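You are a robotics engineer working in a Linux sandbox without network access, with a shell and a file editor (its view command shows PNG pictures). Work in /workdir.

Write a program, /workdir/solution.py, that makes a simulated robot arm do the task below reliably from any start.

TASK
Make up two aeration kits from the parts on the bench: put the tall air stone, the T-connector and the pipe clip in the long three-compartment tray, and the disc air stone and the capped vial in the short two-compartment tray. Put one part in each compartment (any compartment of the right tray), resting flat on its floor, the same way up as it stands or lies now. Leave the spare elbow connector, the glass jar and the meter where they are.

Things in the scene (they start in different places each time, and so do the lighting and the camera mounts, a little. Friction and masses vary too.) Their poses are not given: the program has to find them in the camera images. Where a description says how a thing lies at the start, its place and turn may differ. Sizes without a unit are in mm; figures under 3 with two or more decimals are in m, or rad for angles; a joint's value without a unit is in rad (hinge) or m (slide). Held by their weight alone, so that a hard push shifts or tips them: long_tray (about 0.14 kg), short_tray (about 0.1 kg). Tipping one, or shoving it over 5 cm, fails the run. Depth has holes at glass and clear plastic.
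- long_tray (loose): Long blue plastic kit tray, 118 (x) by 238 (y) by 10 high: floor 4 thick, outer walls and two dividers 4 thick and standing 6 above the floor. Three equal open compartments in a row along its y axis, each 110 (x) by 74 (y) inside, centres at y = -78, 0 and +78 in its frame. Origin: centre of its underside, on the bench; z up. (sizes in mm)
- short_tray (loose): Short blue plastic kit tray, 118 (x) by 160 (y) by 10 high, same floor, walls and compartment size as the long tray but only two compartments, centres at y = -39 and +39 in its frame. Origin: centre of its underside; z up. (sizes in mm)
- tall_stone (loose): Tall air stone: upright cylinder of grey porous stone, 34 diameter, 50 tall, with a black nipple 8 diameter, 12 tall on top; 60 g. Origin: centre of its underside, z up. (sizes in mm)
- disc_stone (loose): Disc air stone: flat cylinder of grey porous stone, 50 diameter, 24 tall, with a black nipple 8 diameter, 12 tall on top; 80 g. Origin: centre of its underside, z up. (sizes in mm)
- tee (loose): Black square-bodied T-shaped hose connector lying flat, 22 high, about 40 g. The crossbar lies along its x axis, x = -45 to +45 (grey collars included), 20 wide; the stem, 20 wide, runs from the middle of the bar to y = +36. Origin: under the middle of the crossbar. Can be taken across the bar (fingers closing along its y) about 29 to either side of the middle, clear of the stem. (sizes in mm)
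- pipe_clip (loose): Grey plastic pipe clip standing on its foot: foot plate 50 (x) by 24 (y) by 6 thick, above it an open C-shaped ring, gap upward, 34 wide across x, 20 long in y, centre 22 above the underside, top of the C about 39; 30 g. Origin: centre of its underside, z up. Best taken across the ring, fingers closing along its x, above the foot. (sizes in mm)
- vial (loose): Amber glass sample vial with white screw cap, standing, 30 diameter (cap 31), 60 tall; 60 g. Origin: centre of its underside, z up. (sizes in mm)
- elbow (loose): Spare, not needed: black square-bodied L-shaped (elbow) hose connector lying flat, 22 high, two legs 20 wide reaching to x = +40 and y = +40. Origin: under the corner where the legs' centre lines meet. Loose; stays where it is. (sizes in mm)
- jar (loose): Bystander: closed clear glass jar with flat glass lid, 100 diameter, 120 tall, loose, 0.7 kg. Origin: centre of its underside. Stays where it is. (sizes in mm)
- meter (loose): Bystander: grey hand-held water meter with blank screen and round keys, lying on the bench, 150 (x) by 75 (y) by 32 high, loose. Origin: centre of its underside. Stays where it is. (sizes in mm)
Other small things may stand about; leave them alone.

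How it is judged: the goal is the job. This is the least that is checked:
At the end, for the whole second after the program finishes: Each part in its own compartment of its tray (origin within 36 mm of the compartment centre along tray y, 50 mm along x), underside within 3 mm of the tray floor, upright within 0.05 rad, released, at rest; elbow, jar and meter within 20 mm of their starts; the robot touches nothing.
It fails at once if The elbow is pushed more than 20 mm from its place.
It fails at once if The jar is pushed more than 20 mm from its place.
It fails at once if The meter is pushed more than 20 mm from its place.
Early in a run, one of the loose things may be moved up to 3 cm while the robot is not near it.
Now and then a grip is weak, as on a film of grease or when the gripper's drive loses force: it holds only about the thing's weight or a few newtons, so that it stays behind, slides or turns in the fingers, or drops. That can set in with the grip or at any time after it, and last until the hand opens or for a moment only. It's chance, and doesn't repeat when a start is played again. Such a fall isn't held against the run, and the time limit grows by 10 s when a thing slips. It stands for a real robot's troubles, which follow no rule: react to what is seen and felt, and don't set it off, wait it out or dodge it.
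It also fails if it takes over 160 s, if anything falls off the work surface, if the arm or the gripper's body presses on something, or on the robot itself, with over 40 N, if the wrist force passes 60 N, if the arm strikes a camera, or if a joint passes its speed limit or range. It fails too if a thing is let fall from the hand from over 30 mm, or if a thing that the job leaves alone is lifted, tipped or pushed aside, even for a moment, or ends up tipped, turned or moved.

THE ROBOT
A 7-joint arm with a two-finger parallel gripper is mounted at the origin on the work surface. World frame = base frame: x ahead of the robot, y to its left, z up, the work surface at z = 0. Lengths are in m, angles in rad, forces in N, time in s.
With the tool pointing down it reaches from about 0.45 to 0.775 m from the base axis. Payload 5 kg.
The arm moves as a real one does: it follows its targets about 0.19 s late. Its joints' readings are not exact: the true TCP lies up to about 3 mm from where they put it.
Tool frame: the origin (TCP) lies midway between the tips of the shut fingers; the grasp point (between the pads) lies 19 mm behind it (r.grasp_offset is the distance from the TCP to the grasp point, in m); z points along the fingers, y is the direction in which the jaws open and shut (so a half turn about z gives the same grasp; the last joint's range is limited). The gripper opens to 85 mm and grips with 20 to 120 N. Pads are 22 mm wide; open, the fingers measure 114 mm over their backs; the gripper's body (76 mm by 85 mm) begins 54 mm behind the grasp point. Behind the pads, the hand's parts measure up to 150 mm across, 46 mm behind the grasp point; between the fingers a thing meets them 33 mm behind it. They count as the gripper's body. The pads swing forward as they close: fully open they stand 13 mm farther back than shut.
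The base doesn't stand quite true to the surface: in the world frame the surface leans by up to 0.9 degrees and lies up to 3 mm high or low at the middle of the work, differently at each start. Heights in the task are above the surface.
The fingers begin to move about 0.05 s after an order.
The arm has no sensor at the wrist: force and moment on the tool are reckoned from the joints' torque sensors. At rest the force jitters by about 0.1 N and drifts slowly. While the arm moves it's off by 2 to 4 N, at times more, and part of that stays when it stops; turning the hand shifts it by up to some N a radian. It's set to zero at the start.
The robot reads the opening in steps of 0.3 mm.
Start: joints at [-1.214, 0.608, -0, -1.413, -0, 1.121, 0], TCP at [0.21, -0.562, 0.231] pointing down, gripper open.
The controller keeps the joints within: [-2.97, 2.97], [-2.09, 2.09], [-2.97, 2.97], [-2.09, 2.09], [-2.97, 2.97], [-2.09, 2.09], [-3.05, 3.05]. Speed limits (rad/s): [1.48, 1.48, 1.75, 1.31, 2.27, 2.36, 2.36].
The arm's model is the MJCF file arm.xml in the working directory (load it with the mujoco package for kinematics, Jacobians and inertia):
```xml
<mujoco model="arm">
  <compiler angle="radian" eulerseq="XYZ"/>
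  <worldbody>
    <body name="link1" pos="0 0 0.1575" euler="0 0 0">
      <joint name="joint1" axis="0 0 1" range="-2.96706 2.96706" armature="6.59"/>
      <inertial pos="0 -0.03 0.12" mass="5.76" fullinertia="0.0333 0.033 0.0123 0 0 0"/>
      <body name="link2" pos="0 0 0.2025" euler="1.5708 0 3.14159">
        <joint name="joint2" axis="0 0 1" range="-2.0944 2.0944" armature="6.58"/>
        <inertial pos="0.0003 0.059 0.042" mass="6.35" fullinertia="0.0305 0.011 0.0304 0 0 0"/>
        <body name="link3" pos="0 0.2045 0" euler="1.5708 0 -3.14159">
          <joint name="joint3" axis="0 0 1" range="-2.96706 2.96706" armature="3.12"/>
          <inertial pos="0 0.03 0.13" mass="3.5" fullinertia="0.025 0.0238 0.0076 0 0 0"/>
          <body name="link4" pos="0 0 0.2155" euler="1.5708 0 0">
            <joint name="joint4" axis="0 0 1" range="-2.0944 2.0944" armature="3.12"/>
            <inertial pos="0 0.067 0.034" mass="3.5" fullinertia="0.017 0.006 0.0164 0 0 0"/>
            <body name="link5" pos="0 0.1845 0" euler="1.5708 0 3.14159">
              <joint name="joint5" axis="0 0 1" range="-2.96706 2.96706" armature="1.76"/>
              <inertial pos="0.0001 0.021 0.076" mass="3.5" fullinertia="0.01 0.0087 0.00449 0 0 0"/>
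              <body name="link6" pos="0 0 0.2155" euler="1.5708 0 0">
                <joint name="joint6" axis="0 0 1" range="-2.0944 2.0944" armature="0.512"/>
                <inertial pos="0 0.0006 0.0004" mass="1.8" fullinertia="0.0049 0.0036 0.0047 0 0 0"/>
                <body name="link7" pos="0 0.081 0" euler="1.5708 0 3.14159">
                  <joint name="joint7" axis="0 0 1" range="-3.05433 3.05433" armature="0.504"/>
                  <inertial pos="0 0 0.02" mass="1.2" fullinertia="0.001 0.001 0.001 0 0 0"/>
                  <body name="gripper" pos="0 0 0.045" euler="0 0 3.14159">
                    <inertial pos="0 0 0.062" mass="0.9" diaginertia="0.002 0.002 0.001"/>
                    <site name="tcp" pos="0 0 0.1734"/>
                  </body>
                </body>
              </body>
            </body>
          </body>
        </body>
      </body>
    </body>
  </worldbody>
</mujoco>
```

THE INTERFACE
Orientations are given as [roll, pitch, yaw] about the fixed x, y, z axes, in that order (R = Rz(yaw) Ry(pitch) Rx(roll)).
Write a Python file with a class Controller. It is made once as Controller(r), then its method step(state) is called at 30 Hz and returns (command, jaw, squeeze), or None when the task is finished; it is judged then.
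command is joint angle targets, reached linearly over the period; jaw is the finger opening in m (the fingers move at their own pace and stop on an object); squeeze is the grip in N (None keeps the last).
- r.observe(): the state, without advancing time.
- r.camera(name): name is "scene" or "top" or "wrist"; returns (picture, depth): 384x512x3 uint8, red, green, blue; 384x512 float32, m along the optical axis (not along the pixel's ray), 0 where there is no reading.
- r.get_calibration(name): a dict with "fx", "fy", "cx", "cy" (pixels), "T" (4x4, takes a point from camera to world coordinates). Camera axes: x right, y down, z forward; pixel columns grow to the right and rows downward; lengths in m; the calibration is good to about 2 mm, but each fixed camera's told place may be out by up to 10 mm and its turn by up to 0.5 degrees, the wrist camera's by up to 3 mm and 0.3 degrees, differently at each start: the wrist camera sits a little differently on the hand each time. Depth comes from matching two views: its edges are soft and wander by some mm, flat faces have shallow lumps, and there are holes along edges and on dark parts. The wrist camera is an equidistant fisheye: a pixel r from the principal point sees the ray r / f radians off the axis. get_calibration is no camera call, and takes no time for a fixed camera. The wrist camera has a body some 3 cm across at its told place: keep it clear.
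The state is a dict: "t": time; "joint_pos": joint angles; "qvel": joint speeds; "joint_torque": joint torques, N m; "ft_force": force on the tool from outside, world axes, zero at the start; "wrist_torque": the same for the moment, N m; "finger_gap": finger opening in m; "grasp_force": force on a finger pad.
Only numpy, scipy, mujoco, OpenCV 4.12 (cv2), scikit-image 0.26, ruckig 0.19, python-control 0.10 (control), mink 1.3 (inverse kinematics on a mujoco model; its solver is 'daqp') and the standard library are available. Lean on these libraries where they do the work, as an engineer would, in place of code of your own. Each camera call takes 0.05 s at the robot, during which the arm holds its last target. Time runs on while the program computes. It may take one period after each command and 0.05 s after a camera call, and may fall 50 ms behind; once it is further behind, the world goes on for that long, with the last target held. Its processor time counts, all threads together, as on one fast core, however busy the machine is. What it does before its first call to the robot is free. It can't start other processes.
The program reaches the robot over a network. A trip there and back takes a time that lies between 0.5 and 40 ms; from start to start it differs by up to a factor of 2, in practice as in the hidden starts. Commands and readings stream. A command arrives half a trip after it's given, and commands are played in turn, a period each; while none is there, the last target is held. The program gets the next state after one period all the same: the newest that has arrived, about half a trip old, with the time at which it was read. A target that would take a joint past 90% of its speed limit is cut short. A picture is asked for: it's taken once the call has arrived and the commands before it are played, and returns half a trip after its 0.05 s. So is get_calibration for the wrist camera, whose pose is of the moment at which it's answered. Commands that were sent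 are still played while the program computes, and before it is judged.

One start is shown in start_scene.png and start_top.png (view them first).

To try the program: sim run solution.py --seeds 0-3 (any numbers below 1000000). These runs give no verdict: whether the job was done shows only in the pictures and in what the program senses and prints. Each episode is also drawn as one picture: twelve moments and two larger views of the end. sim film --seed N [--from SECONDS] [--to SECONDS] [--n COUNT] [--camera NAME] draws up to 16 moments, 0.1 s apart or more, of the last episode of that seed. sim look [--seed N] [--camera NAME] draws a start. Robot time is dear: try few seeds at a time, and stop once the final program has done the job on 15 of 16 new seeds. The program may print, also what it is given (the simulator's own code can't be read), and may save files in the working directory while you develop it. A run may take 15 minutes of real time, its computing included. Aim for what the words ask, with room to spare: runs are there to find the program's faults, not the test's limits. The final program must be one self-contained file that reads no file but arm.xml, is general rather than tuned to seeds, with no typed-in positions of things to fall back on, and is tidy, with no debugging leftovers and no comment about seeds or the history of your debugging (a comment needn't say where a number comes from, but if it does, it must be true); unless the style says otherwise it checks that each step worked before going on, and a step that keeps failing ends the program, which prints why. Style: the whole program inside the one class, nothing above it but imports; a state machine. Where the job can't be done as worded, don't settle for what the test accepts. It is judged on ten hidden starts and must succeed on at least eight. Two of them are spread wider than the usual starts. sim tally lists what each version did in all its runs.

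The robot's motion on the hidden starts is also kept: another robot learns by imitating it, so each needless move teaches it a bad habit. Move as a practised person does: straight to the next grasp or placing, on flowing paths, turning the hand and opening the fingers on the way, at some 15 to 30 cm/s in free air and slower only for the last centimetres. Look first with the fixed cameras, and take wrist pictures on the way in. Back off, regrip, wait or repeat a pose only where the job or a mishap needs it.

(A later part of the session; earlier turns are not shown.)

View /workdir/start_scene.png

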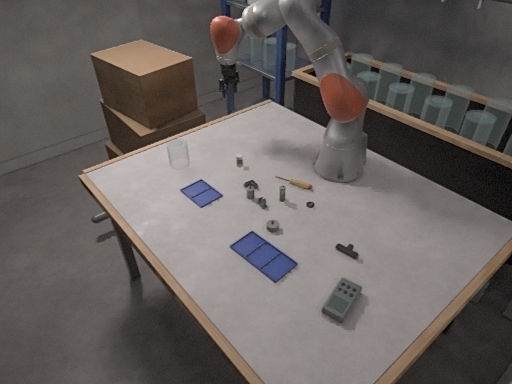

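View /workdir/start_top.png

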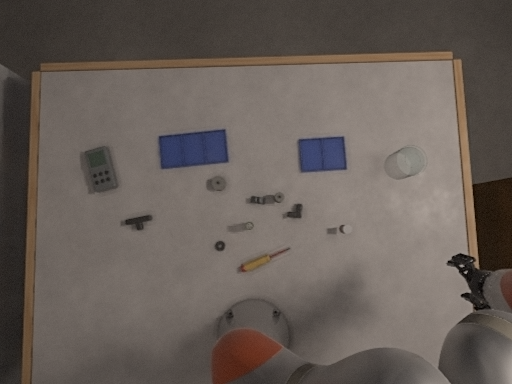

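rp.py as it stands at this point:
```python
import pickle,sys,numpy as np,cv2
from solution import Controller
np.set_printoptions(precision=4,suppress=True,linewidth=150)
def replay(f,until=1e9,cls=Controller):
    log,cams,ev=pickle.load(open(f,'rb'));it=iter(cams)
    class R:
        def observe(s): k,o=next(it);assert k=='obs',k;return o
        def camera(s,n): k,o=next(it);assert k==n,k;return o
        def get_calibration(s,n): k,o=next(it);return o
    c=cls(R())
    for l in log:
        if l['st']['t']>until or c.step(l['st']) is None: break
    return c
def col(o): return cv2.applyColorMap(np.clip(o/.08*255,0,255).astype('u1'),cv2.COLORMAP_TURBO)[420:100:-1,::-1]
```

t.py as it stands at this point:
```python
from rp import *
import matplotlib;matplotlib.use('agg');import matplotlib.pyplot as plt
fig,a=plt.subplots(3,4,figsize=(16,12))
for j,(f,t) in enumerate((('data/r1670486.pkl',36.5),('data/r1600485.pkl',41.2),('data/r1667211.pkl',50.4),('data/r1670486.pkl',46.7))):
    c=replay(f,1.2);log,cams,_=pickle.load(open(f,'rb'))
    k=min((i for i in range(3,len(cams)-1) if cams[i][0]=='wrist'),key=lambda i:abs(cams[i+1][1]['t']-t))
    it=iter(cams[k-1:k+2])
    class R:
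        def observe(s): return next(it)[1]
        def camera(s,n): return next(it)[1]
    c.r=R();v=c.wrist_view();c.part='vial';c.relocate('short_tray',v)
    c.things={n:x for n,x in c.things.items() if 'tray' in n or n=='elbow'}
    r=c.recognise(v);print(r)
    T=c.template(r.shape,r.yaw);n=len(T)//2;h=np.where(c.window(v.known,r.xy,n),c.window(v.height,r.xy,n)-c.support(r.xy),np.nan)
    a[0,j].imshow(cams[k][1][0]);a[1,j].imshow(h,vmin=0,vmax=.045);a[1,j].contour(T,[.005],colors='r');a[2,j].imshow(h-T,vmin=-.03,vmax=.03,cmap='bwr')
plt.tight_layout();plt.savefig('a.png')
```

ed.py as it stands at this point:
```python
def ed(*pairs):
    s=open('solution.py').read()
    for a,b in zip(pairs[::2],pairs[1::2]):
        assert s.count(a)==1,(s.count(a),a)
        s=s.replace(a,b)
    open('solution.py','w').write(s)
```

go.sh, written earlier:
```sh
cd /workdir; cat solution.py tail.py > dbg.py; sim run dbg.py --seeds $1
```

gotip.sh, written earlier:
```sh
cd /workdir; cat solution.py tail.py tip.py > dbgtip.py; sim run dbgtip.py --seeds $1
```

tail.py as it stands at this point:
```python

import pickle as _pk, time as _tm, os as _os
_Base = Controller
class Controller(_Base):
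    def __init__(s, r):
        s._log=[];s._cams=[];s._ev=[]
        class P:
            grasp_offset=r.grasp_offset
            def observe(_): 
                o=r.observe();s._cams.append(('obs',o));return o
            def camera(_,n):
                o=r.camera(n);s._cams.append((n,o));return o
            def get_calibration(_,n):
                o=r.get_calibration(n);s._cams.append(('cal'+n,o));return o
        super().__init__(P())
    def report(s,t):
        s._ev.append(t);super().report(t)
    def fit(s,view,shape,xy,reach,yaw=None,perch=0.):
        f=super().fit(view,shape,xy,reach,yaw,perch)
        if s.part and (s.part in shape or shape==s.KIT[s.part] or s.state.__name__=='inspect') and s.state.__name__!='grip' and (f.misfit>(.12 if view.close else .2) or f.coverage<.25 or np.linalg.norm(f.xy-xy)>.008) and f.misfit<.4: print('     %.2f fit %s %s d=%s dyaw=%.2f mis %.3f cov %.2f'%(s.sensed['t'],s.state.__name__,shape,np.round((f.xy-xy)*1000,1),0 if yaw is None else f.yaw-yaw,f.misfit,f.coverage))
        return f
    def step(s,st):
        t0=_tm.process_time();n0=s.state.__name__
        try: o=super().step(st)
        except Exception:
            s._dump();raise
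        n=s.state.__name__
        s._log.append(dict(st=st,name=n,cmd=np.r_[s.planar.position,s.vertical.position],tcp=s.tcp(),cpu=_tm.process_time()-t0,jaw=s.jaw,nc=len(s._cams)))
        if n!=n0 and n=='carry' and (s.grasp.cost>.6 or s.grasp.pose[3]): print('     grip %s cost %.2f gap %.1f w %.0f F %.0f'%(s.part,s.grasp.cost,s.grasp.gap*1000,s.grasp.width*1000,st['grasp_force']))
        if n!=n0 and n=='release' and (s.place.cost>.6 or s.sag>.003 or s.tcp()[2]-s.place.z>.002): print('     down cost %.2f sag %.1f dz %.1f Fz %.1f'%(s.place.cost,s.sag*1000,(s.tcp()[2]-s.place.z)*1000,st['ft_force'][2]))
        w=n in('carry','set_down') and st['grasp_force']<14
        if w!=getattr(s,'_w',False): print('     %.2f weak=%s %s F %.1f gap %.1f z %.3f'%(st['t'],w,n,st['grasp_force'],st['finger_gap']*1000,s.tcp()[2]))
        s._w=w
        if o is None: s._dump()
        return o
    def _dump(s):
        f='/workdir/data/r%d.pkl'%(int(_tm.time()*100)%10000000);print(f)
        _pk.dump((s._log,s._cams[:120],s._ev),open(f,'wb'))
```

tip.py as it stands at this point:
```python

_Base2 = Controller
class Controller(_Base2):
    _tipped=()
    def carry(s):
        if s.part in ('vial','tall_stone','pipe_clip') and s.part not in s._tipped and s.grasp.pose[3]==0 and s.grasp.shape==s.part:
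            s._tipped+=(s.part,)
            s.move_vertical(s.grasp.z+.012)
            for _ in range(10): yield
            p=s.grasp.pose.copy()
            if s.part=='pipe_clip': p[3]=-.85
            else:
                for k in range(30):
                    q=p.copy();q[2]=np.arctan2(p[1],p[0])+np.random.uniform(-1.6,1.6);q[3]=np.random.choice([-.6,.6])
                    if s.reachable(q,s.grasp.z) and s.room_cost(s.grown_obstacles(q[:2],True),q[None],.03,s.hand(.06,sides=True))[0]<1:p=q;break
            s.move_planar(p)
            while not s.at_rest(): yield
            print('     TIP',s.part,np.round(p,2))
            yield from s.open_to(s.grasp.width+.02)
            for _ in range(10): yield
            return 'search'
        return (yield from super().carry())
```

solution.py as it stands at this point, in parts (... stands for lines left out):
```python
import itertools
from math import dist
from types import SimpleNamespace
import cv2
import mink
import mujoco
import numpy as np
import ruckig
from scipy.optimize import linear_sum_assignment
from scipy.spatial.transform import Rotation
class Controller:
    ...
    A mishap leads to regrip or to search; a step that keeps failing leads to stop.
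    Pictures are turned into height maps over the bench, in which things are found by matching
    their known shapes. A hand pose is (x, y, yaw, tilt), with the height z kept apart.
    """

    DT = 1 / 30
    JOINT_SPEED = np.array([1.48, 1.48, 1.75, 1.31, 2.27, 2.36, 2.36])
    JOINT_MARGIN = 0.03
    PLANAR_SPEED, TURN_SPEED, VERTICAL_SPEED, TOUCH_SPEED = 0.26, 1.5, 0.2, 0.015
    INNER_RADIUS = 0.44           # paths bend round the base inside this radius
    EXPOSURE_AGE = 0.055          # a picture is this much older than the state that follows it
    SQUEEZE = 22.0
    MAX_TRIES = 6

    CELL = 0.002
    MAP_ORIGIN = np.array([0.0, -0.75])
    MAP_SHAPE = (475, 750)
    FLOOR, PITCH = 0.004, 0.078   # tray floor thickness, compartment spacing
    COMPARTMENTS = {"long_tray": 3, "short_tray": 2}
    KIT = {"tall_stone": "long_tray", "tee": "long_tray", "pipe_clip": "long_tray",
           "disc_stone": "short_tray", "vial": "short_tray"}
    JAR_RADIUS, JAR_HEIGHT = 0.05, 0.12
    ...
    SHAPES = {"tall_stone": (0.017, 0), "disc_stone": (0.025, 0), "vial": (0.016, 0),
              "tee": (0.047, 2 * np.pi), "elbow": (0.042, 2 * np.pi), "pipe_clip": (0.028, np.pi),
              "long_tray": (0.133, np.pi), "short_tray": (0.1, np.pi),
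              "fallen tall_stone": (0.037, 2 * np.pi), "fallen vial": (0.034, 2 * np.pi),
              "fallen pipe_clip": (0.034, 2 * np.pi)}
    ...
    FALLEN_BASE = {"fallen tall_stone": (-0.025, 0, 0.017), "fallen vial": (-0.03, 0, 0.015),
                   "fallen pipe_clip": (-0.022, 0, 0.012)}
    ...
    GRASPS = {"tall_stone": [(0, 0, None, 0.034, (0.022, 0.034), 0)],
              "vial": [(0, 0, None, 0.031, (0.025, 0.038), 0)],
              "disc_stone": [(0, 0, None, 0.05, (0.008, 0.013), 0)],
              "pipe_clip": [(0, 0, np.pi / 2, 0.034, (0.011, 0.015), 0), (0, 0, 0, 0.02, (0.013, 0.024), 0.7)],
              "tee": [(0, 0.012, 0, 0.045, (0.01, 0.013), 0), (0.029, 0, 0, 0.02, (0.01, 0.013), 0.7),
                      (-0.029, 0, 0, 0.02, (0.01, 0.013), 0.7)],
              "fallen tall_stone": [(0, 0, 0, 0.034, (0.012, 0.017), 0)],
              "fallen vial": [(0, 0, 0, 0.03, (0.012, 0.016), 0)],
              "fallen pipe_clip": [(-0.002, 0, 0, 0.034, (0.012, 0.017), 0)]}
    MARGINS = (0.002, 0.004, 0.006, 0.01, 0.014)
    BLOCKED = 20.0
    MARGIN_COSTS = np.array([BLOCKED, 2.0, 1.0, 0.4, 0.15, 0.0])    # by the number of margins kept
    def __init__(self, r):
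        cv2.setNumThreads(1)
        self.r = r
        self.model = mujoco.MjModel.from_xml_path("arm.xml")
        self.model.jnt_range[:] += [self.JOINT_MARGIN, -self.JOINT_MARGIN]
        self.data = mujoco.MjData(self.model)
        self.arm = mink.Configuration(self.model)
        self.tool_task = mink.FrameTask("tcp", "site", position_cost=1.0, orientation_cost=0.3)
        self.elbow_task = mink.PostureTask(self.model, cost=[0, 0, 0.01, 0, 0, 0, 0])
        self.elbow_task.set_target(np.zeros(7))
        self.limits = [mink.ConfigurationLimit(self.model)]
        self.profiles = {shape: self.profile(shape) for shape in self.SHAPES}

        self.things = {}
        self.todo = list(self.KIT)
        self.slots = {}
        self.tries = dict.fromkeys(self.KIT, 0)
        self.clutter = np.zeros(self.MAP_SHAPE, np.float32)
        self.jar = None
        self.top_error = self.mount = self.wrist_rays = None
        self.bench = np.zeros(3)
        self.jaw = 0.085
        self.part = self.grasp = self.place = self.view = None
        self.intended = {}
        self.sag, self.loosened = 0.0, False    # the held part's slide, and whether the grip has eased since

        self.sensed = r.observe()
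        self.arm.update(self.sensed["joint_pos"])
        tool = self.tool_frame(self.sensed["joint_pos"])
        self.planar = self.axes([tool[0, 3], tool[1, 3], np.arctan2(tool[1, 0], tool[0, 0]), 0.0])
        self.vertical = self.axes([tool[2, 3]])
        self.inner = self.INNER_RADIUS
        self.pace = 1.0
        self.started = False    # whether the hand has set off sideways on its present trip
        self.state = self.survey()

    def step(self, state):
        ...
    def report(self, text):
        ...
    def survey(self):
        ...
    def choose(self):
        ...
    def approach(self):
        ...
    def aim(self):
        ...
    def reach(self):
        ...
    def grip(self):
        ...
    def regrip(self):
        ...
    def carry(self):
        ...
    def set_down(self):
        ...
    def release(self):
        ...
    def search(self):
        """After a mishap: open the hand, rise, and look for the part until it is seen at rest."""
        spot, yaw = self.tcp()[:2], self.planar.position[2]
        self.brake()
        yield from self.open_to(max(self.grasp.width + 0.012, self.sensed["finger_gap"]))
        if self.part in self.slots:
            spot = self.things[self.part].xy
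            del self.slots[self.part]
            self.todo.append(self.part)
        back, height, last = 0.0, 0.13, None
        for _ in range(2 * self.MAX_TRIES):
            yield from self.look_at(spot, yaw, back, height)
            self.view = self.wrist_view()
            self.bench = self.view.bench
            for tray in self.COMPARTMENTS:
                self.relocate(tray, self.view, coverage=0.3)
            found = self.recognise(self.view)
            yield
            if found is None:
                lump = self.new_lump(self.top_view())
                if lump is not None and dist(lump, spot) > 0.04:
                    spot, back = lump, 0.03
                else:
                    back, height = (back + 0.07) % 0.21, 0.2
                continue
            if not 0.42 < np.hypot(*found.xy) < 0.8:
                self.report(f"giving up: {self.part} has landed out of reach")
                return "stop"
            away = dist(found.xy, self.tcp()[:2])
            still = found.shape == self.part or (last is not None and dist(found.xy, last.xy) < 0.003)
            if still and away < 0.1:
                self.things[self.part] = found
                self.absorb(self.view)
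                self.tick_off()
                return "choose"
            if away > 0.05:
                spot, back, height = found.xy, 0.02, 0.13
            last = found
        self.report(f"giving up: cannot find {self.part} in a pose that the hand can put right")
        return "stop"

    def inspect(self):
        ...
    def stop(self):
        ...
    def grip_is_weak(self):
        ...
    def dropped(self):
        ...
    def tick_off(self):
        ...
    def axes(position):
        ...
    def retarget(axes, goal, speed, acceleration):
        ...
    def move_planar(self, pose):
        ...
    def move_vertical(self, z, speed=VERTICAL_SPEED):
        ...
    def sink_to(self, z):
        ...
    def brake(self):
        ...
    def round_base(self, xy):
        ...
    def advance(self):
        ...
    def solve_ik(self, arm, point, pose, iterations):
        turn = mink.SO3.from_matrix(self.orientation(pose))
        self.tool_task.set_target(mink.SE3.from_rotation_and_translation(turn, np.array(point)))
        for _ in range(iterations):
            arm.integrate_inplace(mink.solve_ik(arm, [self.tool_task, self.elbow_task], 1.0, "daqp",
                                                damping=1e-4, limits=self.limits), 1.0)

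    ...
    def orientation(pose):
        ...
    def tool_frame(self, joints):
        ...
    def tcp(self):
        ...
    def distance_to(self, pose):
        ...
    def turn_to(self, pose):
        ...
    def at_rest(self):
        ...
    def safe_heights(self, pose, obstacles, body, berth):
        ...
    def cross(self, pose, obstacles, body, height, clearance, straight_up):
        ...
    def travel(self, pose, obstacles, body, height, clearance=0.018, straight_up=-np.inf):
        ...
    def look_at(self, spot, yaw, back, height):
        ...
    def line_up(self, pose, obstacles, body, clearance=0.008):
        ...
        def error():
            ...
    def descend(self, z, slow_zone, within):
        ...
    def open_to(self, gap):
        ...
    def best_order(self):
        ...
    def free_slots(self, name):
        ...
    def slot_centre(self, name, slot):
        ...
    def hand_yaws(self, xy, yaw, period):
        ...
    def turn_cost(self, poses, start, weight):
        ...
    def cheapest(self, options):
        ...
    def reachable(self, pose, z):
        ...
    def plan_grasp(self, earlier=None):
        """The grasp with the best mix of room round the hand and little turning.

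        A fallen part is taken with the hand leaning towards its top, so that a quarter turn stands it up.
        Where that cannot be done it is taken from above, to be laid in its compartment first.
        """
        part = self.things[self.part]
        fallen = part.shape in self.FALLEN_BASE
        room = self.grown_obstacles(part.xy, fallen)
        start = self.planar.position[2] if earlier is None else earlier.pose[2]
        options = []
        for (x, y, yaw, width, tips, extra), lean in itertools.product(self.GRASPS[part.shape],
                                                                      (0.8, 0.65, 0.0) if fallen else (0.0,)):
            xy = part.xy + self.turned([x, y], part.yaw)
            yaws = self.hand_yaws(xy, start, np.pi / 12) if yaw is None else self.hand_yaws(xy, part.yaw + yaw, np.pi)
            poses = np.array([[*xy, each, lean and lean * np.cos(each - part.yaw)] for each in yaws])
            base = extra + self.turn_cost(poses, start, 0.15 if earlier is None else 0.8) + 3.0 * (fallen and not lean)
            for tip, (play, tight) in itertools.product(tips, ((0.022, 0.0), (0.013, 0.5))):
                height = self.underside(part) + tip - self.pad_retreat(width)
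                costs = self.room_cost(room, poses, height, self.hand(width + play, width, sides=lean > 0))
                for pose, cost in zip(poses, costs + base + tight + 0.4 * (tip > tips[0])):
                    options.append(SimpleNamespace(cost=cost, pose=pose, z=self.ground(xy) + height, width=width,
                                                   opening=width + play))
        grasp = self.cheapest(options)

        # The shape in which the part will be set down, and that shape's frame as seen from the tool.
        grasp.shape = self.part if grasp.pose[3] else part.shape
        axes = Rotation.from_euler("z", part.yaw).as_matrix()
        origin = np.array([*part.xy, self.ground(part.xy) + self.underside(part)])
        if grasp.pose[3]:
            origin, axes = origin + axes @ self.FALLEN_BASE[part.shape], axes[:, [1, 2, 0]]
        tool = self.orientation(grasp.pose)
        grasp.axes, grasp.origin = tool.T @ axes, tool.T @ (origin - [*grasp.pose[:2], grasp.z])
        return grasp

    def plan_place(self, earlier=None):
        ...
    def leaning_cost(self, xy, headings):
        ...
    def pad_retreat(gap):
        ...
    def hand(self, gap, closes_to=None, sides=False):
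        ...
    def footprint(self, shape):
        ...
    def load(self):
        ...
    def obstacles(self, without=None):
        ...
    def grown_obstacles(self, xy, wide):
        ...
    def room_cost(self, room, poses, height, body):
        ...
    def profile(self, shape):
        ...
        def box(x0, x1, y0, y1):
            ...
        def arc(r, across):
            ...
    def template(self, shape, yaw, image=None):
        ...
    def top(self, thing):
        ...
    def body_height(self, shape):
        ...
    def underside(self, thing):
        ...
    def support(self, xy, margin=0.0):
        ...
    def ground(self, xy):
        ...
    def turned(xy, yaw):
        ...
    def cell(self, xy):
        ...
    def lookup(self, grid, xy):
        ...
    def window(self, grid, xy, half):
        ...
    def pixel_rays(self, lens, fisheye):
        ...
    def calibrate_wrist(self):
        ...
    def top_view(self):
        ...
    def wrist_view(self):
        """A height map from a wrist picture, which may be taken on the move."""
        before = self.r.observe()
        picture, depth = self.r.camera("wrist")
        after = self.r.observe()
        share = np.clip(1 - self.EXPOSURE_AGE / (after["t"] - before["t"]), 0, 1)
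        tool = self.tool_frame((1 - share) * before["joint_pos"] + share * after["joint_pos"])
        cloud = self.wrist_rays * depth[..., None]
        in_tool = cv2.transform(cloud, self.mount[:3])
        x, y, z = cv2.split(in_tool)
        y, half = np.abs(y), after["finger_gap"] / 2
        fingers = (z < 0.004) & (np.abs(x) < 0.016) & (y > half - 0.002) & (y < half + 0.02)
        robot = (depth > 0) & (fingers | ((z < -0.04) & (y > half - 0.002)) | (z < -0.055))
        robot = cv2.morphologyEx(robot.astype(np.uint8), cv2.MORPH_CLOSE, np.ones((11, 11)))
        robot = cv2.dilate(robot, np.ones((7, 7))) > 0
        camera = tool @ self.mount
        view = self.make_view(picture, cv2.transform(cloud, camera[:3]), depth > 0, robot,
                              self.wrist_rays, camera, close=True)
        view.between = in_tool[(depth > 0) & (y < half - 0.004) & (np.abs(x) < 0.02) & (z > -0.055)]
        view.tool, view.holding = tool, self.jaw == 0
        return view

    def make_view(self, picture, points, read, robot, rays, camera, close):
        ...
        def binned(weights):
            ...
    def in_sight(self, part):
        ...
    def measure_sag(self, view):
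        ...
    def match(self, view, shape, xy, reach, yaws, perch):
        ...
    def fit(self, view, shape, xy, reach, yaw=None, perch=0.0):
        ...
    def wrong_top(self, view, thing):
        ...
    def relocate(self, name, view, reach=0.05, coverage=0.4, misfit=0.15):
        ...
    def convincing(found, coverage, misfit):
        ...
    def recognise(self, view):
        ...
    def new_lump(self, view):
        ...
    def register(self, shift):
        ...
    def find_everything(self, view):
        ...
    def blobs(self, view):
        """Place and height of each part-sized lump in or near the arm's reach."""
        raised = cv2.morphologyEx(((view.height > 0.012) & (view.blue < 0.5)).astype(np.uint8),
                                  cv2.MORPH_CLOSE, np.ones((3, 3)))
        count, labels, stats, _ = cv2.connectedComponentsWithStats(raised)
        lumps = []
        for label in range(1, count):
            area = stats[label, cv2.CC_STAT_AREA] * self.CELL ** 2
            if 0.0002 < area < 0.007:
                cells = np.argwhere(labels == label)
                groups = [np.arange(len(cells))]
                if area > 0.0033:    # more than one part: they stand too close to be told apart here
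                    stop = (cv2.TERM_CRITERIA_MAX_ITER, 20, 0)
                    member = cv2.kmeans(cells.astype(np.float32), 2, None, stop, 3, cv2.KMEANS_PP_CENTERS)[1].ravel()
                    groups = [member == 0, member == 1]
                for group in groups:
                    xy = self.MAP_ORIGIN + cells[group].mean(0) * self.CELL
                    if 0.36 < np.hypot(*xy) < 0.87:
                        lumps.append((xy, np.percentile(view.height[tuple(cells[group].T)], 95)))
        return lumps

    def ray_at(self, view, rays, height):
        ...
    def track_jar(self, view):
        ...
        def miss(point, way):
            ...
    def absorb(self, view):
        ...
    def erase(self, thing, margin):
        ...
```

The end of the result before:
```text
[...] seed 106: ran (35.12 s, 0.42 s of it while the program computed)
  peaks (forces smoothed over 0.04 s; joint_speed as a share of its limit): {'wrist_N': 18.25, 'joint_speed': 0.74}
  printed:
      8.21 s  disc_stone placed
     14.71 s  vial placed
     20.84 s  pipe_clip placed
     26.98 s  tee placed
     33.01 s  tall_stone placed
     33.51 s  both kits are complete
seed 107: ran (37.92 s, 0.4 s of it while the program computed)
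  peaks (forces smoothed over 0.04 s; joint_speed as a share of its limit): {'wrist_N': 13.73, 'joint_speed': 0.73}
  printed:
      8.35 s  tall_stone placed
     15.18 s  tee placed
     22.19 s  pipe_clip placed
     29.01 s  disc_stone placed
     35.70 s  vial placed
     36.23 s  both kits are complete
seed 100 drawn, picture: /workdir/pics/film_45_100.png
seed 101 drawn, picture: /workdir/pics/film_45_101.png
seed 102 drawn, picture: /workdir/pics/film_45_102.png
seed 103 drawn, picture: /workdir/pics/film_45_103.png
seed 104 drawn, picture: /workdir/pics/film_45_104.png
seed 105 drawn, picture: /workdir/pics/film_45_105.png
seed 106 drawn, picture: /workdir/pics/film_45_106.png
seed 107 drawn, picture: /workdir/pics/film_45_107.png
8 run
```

```bash
cd /workdir; sim film --seed 101 --from 19 --to 25 --n 16 --camera wrist; cat > mont.py <<'E'
import cv2,sys,numpy as np
ims=[]
for f in sys.argv[1:]:
    a=cv2.imread(f)[675:];b=np.hstack([cv2.resize(a[:,:600],(400,300)),cv2.resize(a[40:340,680:1140],(460,300))]);cv2.putText(b,f[-7:-4],(5,290),0,.8,(0,255,255),2);ims.append(b)
cv2.imwrite('a.png',np.vstack([np.hstack(ims[i:i+2]) for i in range(0,len(ims),2)]))
E
python mont.py pics/film_45_10?.png
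```

View /workdir/pics/part_4_101.png

View /workdir/a.png

```text
picture: /workdir/pics/part_4_101.png
```

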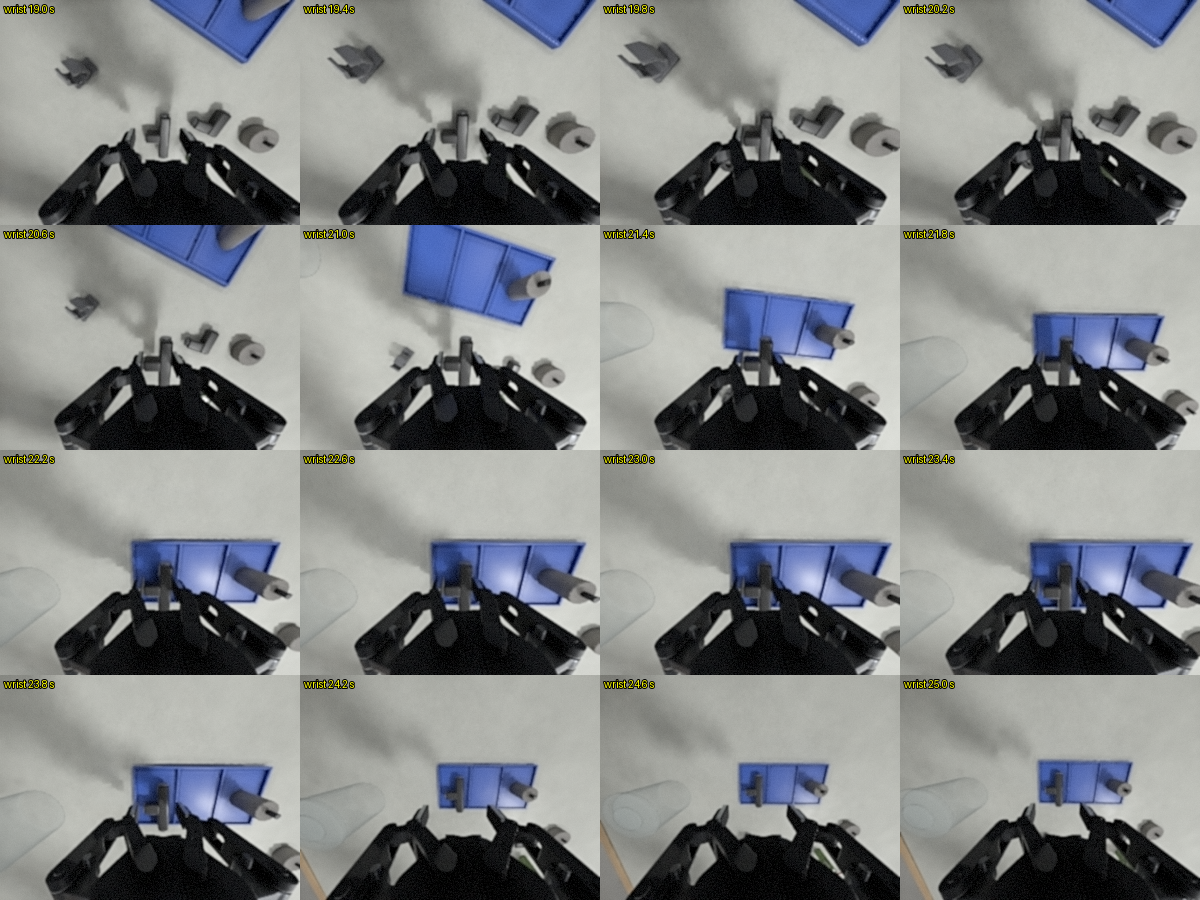

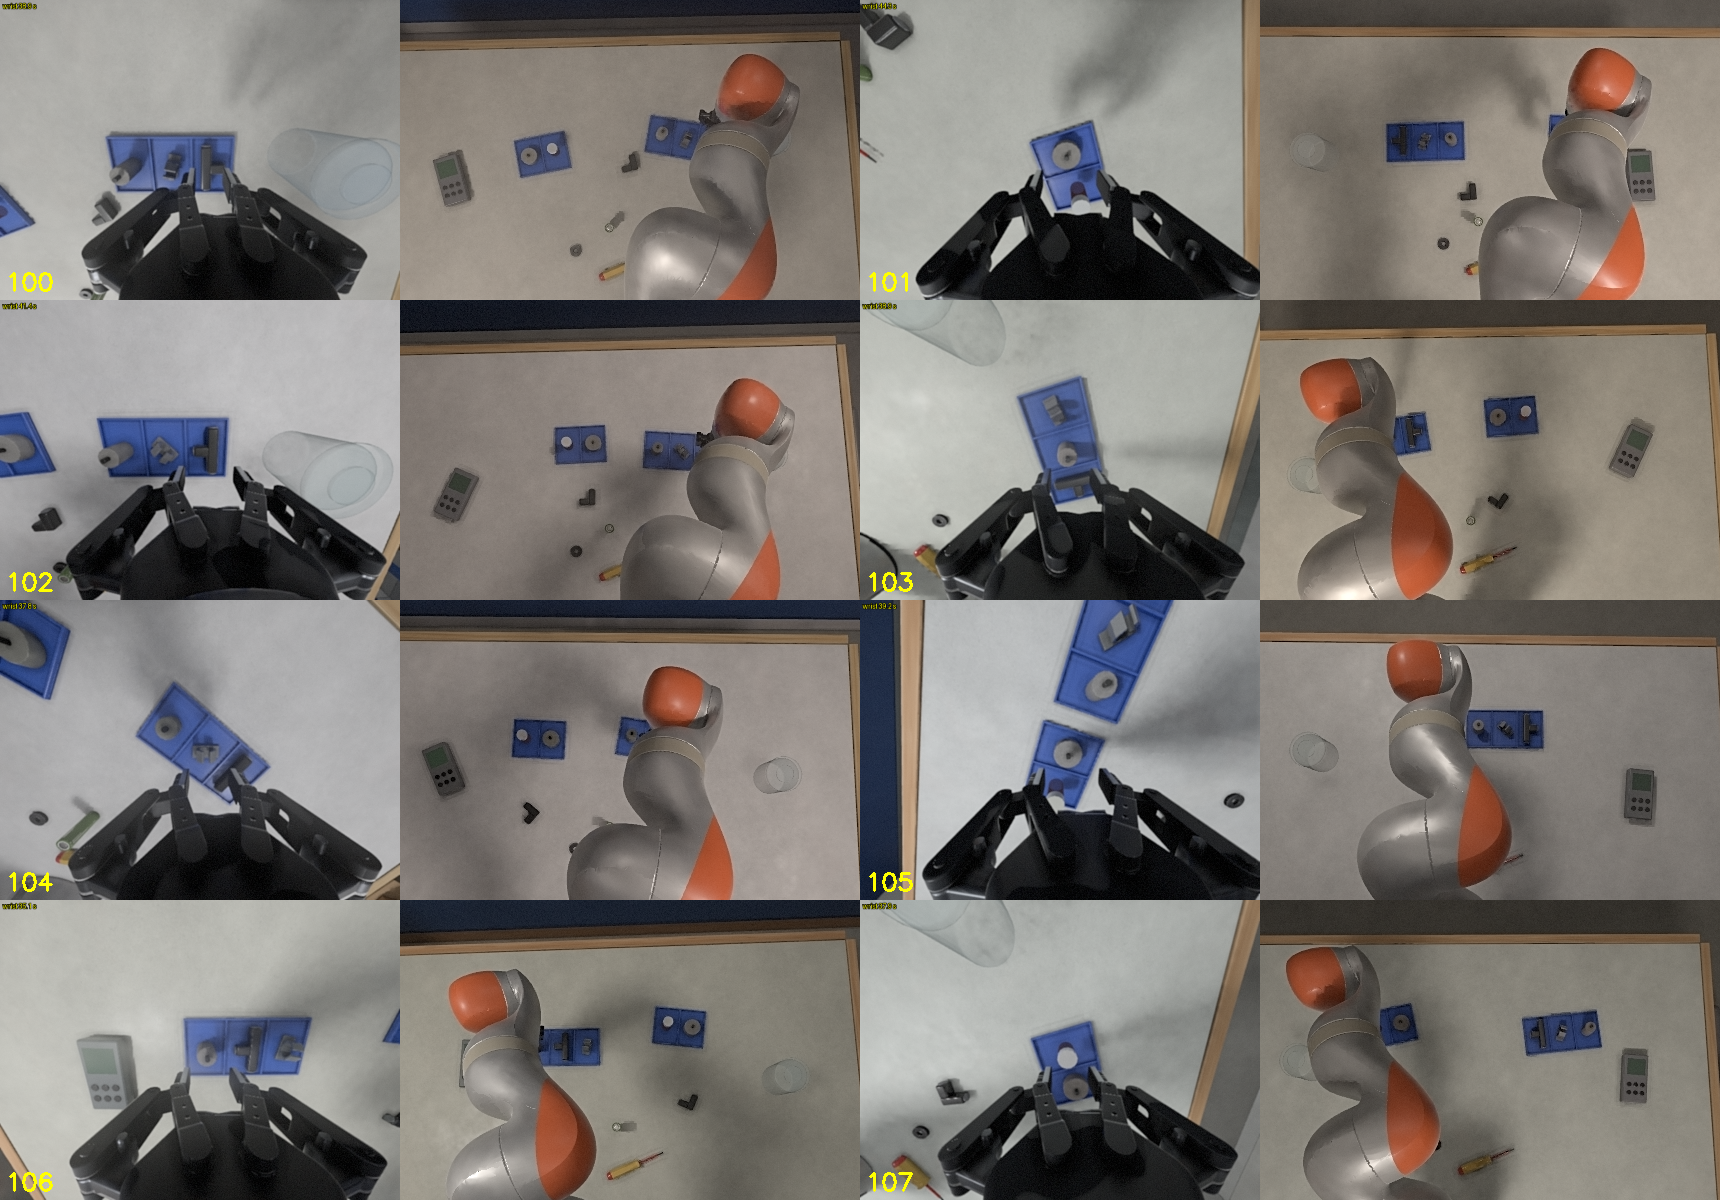

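```bash
cd /workdir; sed -i "s/(f.misfit>(.12 if view.close else .2) or/(_os.path.exists('\/workdir\/V') or f.misfit>(.12 if view.close else .2) or/; s/ and s.state.__name__!='grip'//" tail.py; touch V; bash go.sh 101
```

```text
seed 101: ran (42.79 s, 0.53 s of it while the program computed)
  peaks (forces smoothed over 0.04 s; joint_speed as a share of its limit): {'wrist_N': 22.79, 'joint_speed': 0.71}
  printed:
         2.17 fit aim vial d=[-1.7  4.5] dyaw=0.00 mis 0.081 cov 0.99
         2.73 fit aim vial d=[1.5 0.5] dyaw=0.00 mis 0.064 cov 1.00
         3.96 fit grip short_tray d=[-1.8  0.7] dyaw=0.01 mis 0.032 cov 0.99
         5.78 fit carry short_tray d=[-1.  -1.9] dyaw=-0.01 mis 0.033 cov 0.58
         8.02 fit release vial d=[ 0.3 -0.3] dyaw=0.00 mis 0.069 cov 1.00
      8.02 s  vial placed
         9.40 fit aim tall_stone d=[3.1 0.8] dyaw=0.00 mis 0.031 cov 0.98
         12.98 fit carry long_tray d=[-1.4 -5.1] dyaw=-0.00 mis 0.036 cov 0.29
         15.29 fit release tall_stone d=[-0.3 -0. ] dyaw=0.00 mis 0.046 cov 0.99
     15.29 s  tall_stone placed
         17.11 fit aim tee d=[-20.8 -21.5] dyaw=-0.02 mis 0.035 cov 0.96
         18.24 fit grip long_tray d=[ 2.6 -0.1] dyaw=0.00 mis 0.063 cov 0.19
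         20.12 fit carry long_tray d=[0.9 0.5] dyaw=-0.00 mis 0.029 cov 0.80
         22.23 fit release tee d=[-14.1  -1.4] dyaw=0.04 mis 0.121 cov 0.89
     22.23 s  tee is not standing where it was put
         22.87 fit search long_tray d=[ 0.9 -0. ] dyaw=-0.00 mis 0.029 cov 0.83
         22.87 fit search tee d=[-1.5 -4.9] dyaw=0.00 mis 0.078 cov 0.94
         22.87 fit search tee d=[-2.4 -5. ] dyaw=0.00 mis 0.069 cov 0.94
         23.26 fit aim tee d=[ 0.1 -0.2] dyaw=-0.00 mis 0.082 cov 0.94
         24.52 fit grip long_tray d=[ 0.1 -0. ] dyaw=-0.00 mis 0.025 cov 0.83
         25.07 fit carry long_tray d=[0.1 0.5] dyaw=0.00 mis 0.040 cov 0.65
         27.52 fit release tee d=[-0.3 -0.6] dyaw=0.02 mis 0.068 cov 0.96
     27.52 s  tee placed
         28.94 fit aim pipe_clip d=[-0.7 -1. ] dyaw=-0.05 mis 0.051 cov 0.99
         29.88 fit grip long_tray d=[ 1.6 -0.1] dyaw=-0.01 mis 0.032 cov 0.72
         31.66 fit carry long_tray d=[-2.4  1.2] dyaw=0.00 mis 0.039 cov 0.59
         33.91 fit release pipe_clip d=[ 0.2 -0.4] dyaw=0.02 mis 0.089 cov 0.99
     33.91 s  pipe_clip placed
         35.59 fit aim disc_stone d=[-1.1 -0.1] dyaw=0.00 mis 0.032 cov 0.99
         36.42 fit grip short_tray d=[ 2.5 -0. ] dyaw=-0.01 mis 0.076 cov 0.26
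         38.34 fit carry short_tray d=[-1.7 -0.7] dyaw=-0.02 mis 0.036 cov 0.32
         40.56 fit release disc_stone d=[-0.2 -0.8] dyaw=0.00 mis 0.035 cov 0.99
     40.56 s  disc_stone placed
         41.16 fit inspect vial d=[0.9 0.2] dyaw=0.00 mis 0.052 cov 0.90
         41.16 fit inspect tall_stone d=[-0.8  4.2] dyaw=0.00 mis 0.079 cov 0.94
         41.16 fit inspect tee d=[2.8 7. ] dyaw=-0.02 mis 0.232 cov 0.96
         41.16 fit inspect pipe_clip d=[0.3 6.9] dyaw=-0.01 mis 0.135 cov 0.95
         41.16 fit inspect disc_stone d=[-0.5 -0.2] dyaw=0.00 mis 0.032 cov 0.99
     41.16 s  both kits are complete
    /workdir/data/r1755025.pkl
seed 101 drawn, picture: /workdir/pics/film_46_101.png
1 run
```

```bash
cd /workdir; rm V; cat > t.py <<'E'
from rp import *
f='data/r1755025.pkl'
c=replay(f,17.3);v=c.view;print(c.things['tee'],c.grasp.pose,v.tool[:3,3])
log,cams,_=pickle.load(open(f,'rb'))
for l in log[::2]:
    if 16.8<l['st']['t']<18.8: print(l['st']['t'],l['name'],l['tcp'],l['cmd'])
T=c.template('tee',c.things['tee'].yaw);n=len(T)//2
import matplotlib;matplotlib.use('agg');import matplotlib.pyplot as plt
fig,a=plt.subplots(1,3,figsize=(18,6));r=c.things['tee']
a[0].imshow(np.where(c.window(v.known,r.xy,n),c.window(v.height,r.xy,n),np.nan));a[0].contour(T,[.01],colors='r')
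ks=[k for k in range(8,len(cams)-1) if cams[k][0]=='wrist' and 16.5<cams[k+1][1]['t']<21]
a[1].imshow(cams[ks[0]][1][0]);a[2].imshow(cams[ks[1]][1][0]);plt.tight_layout();plt.savefig('a.png')
E
python t.py
```

View /workdir/a.png

```text
  8.02 s  vial placed
 15.29 s  tall_stone placed
namespace(shape='tee', xy=array([0.3887, 0.0853]), yaw=np.float64(0.5301586567979674), perch=0.0, misfit=np.float32(0.034707054), coverage=np.float32(0.9634963)) [0.3826 0.0956 0.5302 0.    ] [0.4133 0.1152 0.0763]
16.8583 approach [0.4329 0.1123 0.0894] [0.4039 0.1166 0.5487 0.     0.0682]
16.925 approach [0.4232 0.1136 0.0845] [0.4032 0.1169 0.5525 0.     0.0616]
16.9917 aim [0.4154 0.1147 0.0789] [0.4032 0.117  0.5525 0.     0.0551]
17.1417 aim [0.4067 0.1166 0.066 ] [0.4032 0.117  0.5525 0.     0.0485]
17.2083 aim [0.4053 0.1168 0.062 ] [0.403  0.1167 0.5511 0.     0.0416]
17.275 aim [0.4046 0.117  0.0576] [0.4015 0.1152 0.5478 0.     0.0339]
17.3417 aim [0.4042 0.117  0.0523] [0.3978 0.1114 0.5446 0.     0.0268]
17.4083 aim [0.4038 0.1167 0.0461] [0.3929 0.1062 0.5413 0.     0.0222]
17.475 aim [0.403  0.1156 0.0393] [0.3879 0.1011 0.5381 0.     0.0206]
17.5417 reach [0.4017 0.1133 0.0327] [0.3843 0.0974 0.5348 0.     0.0205]
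17.6083 reach [0.3999 0.1101 0.0274] [0.3828 0.0958 0.5315 0.     0.0199]
17.675 reach [0.3983 0.1065 0.0238] [0.3826 0.0956 0.5302 0.     0.0171]
17.7417 reach [0.3968 0.1034 0.0215] [0.3826 0.0956 0.5302 0.     0.0126]
17.8083 reach [0.3958 0.1012 0.0197] [0.3826 0.0956 0.5302 0.     0.0082]
17.875 reach [0.3952 0.1    0.0171] [0.3826 0.0956 0.5302 0.     0.0057]
17.9417 reach [0.3947 0.0992 0.0137] [0.3826 0.0956 0.5302 0.     0.0052]
18.0083 reach [0.3943 0.0989 0.0101] [0.3826 0.0956 0.5302 0.     0.0052]
18.075 reach [0.3939 0.0986 0.0074] [0.3826 0.0956 0.5302 0.     0.0052]
18.1417 grip [0.3937 0.0985 0.0056] [0.3826 0.0956 0.5302 0.     0.0052]
18.2083 grip [0.3936 0.0985 0.0047] [0.3826 0.0956 0.5302 0.     0.0052]
18.275 grip [0.3936 0.0984 0.0042] [0.3826 0.0956 0.5302 0.     0.0052]
18.3417 grip [0.3936 0.0984 0.0039] [0.3826 0.0956 0.5302 0.     0.0052]
18.4083 carry [0.3937 0.0983 0.0039] [0.3826 0.0956 0.5302 0.     0.0052]
18.475 carry [0.3936 0.0984 0.0039] [0.3826 0.0956 0.5302 0.     0.0055]
18.5417 carry [0.3937 0.0983 0.0039] [0.3826 0.0956 0.5302 0.     0.0077]
18.6083 carry [0.3936 0.0983 0.004 ] [0.3826 0.0956 0.5302 0.     0.0134]
18.675 carry [0.3936 0.0984 0.0043] [0.3826 0.0956 0.5302 0.     0.0224]
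18.7417 carry [0.3937 0.0984 0.0061] [0.3829 0.0958 0.5296 0.     0.033 ]
```

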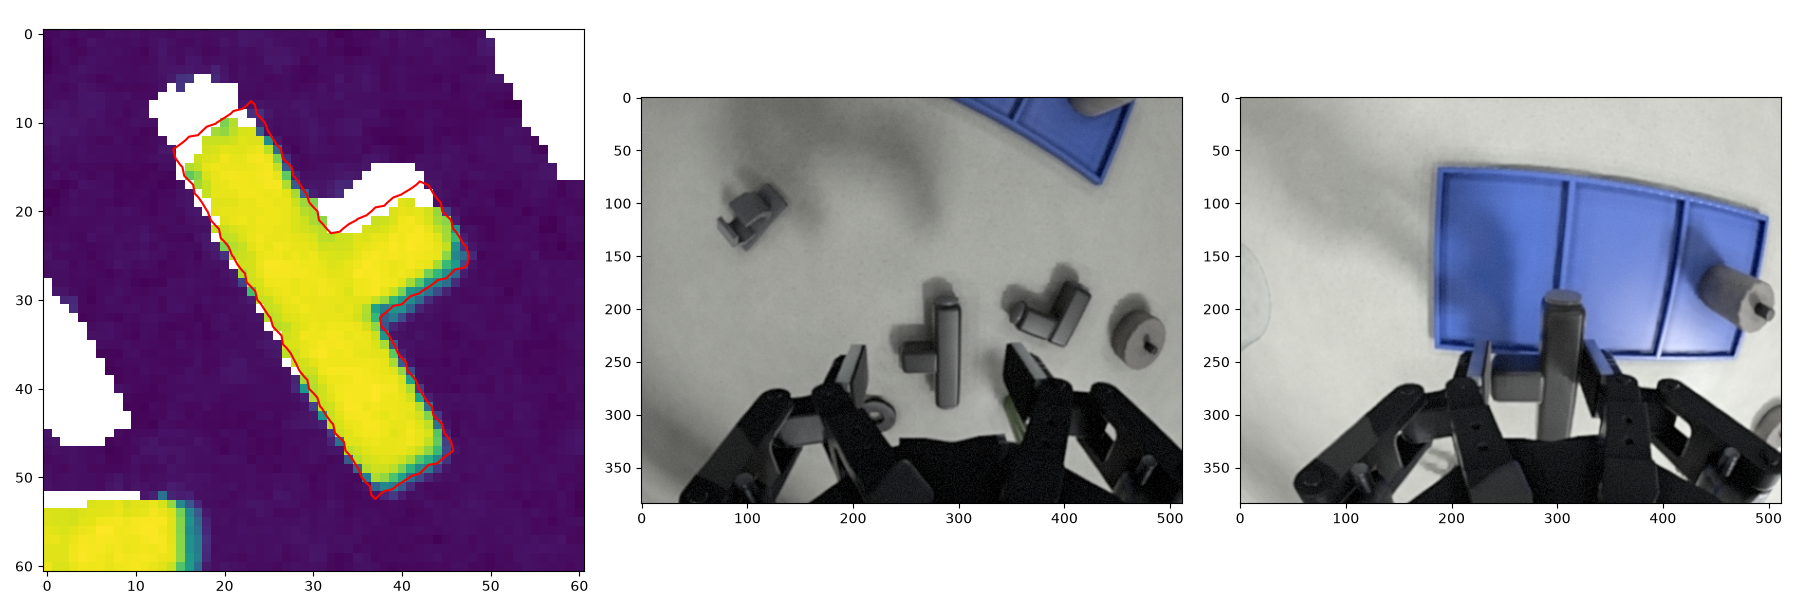

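```bash
cd /workdir; python - <<'E'
from ed import ed
ed('JOINT_MARGIN = 0.03','JOINT_MARGIN = 0.02',
'''        self.tool_task = mink.FrameTask("tcp", "site", position_cost=1.0, orientation_cost=0.3)''',
'''        # Position comes first: near the base, where the elbow cannot fold further, the hand leans instead.
        self.tool_task = mink.FrameTask("tcp", "site", position_cost=1.0, orientation_cost=0.04)''',
'0, 0, 0.01, 0, 0, 0, 0','0, 0, 0.003, 0, 0, 0, 0','damping=1e-4','damping=3e-5',
'''            for tip, (play, tight) in itertools.product(tips, ((0.022, 0.0), (0.013, 0.5))):
                height = self.underside(part) + tip - self.pad_retreat(width)
''','''            # A hand that has to lean near the base should not do so sideways, and needs a little more height.
            cramped = max(0.0, self.UPRIGHT_RADIUS - np.hypot(*xy))
            base += 20 * cramped * np.abs(np.sin(yaws - np.arctan2(xy[1], xy[0])))
            for tip, (play, tight) in itertools.product(tips, ((0.022, 0.0), (0.013, 0.5))):
                height = self.underside(part) + tip + 0.06 * cramped - self.pad_retreat(width)
''',
'''    EXPOSURE_AGE''' + ''' = 0.055''','''    UPRIGHT_RADIUS = 0.42         # inside this radius the hand cannot point straight down
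    EXPOSURE_AGE = 0.055''',
'if not 0.42 < np.hypot','if not 0.36 < np.hypot','if 0.36 < np.hypot(*xy) < 0.87','if 0.33 < np.hypot(*xy) < 0.87')
E
cat > t.py <<'E'
from rp import *
c=replay('data/r1755025.pkl',1.2)
def go(p,z):
    c.move_planar(np.array(p));c.move_vertical(z);e=0;o=0
    while c.planar.left>0 or c.vertical.left>0:
        c.advance();T=c.tool_frame(c.arm.q);e=max(e,np.linalg.norm(T[:3,3]-[*c.round_base(c.planar.position[:2]),c.vertical.position[0]]))
    from scipy.spatial.transform import Rotation as R
    print(p,'maxerr mm %.2f'%(e*1e3),'turn',R.from_matrix(c.orientation(p).T@T[:3,:3]).as_rotvec(),c.arm.q)
go([.5,-.2,0,0],.05);go([.3826,.0956,.53,0],.005);go([.36,.05,1.7,0],.005);go([.77,.1,-1,0],.13);go([.3,-.35,-3,0],.02);go([.6,0,1.2,.8],.02);go([.65,.2,1.2,-.77],.05);go([.3,.4,2,0],.1)
E
python t.py; bash go.sh 101; sed -i "s/s.part in ('vial','tall_stone','pipe_clip')/s.part in ('vial','tall_stone')/" tip.py; bash gotip.sh 8 | grep -v ' fit '
```

```text
[0.5, -0.2, 0, 0] maxerr mm 0.00 turn [-0.0001 -0.      0.    ] [-0.3909  0.764   0.0142 -1.709  -0.016   0.6687 -0.3681]
[0.3826, 0.0956, 0.53, 0] maxerr mm 0.34 turn [ 0.0177 -0.0607  0.    ] [ 0.2366  0.71    0.0098 -2.0744 -0.016   0.4205 -0.271 ]
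[0.36, 0.05, 1.7, 0] maxerr mm 0.88 turn [ 0.1638 -0.0017  0.0001] [ 0.0982  0.7191  0.0472 -2.0744 -0.0645  0.5134 -1.5049]
[0.77, 0.1, -1, 0] maxerr mm 0.87 turn [ 0. -0. -0.] [ 0.1305  1.1742 -0.0046 -0.6309  0.0044  1.3365  1.1277]
[0.3, -0.35, -3, 0] maxerr mm 0.00 turn [-0.0001 -0.0001 -0.    ] [-0.8475  0.7228 -0.0182 -1.9432  0.0265  0.4758  2.1152]
[0.6, 0, 1.2, 0.8] maxerr mm 0.02 turn [ 0.  0. -0.] [ 0.2878  1.266  -0.0012 -1.0041 -0.6069  1.4575 -0.6558]
[0.65, 0.2, 1.2, -0.77] maxerr mm 0.05 turn [ 0.0001 -0.0001  0.    ] [-0.0126  0.9779  0.0325 -1.5627  1.2551  0.7214 -2.2399]
[0.3, 0.4, 2, 0] maxerr mm 0.00 turn [ 0.  0. -0.] [ 0.9358  0.6107 -0.011  -1.8261  0.0098  0.7049 -1.0807]
seed 101: ran (37.21 s, 0.34 s of it while the program computed)
  peaks (forces smoothed over 0.04 s; joint_speed as a share of its limit): {'wrist_N': 17.82, 'joint_speed': 0.7}
  printed:
      7.78 s  vial placed
     15.06 s  tall_stone placed
         16.88 fit aim tee d=[-21.6 -20.8] dyaw=-0.02 mis 0.031 cov 0.97
         18.04 fit grip long_tray d=[ 3.8 -0.4] dyaw=-0.02 mis 0.059 cov 0.18
         down cost 0.01 sag 0.0 dz 2.3 Fz 7.6
     21.97 s  tee placed
     28.32 s  pipe_clip placed
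         30.80 fit grip short_tray d=[2.1 0.9] dyaw=-0.02 mis 0.084 cov 0.23
     34.97 s  disc_stone placed
         35.57 fit inspect tee d=[1.9 5. ] dyaw=-0.02 mis 0.205 cov 0.94
     35.57 s  both kits are complete
    /workdir/data/r1771568.pkl
seed 101 drawn, picture: /workdir/pics/film_47_101.png
1 run
seed 8: ran (68.74 s, 1.54 s of it while the program computed)
  peaks (forces smoothed over 0.04 s; joint_speed as a share of its limit): {'wrist_N': 17.02, 'joint_speed': 0.78}
  printed:
         4.94 weak=True carry F 14.0 gap 30.4 z 0.031
         5.94 weak=False carry F 22.7 gap 30.0 z 0.037
         TIP vial [ 0.36 -0.22 -0.96  0.6 ]
         6.54 weak=True carry F 6.1 gap 30.7 z 0.038
         7.01 weak=False search F 0.0 gap 51.1 z 0.038
         grip vial cost 0.01 gap 29.0 w 30 F 25
     19.09 s  vial placed
     26.93 s  disc_stone placed
         TIP tall_stone [ 0.43  0.17 -0.71 -0.6 ]
         31.83 weak=True carry F 5.7 gap 33.8 z 0.033
         32.30 weak=False search F 0.0 gap 54.2 z 0.033
         grip tall_stone cost 3.05 gap 32.8 w 34 F 22
         grip tall_stone cost 0.17 gap 33.1 w 34 F 24
         down cost 0.08 sag 0.0 dz 2.2 Fz 9.8
     53.08 s  tall_stone placed
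     59.60 s  tee placed
     66.41 s  pipe_clip placed
     67.01 s  both kits are complete
    /workdir/data/r1787027.pkl
seed 8 drawn, picture: /workdir/pics/film_48_8.png
1 run
```

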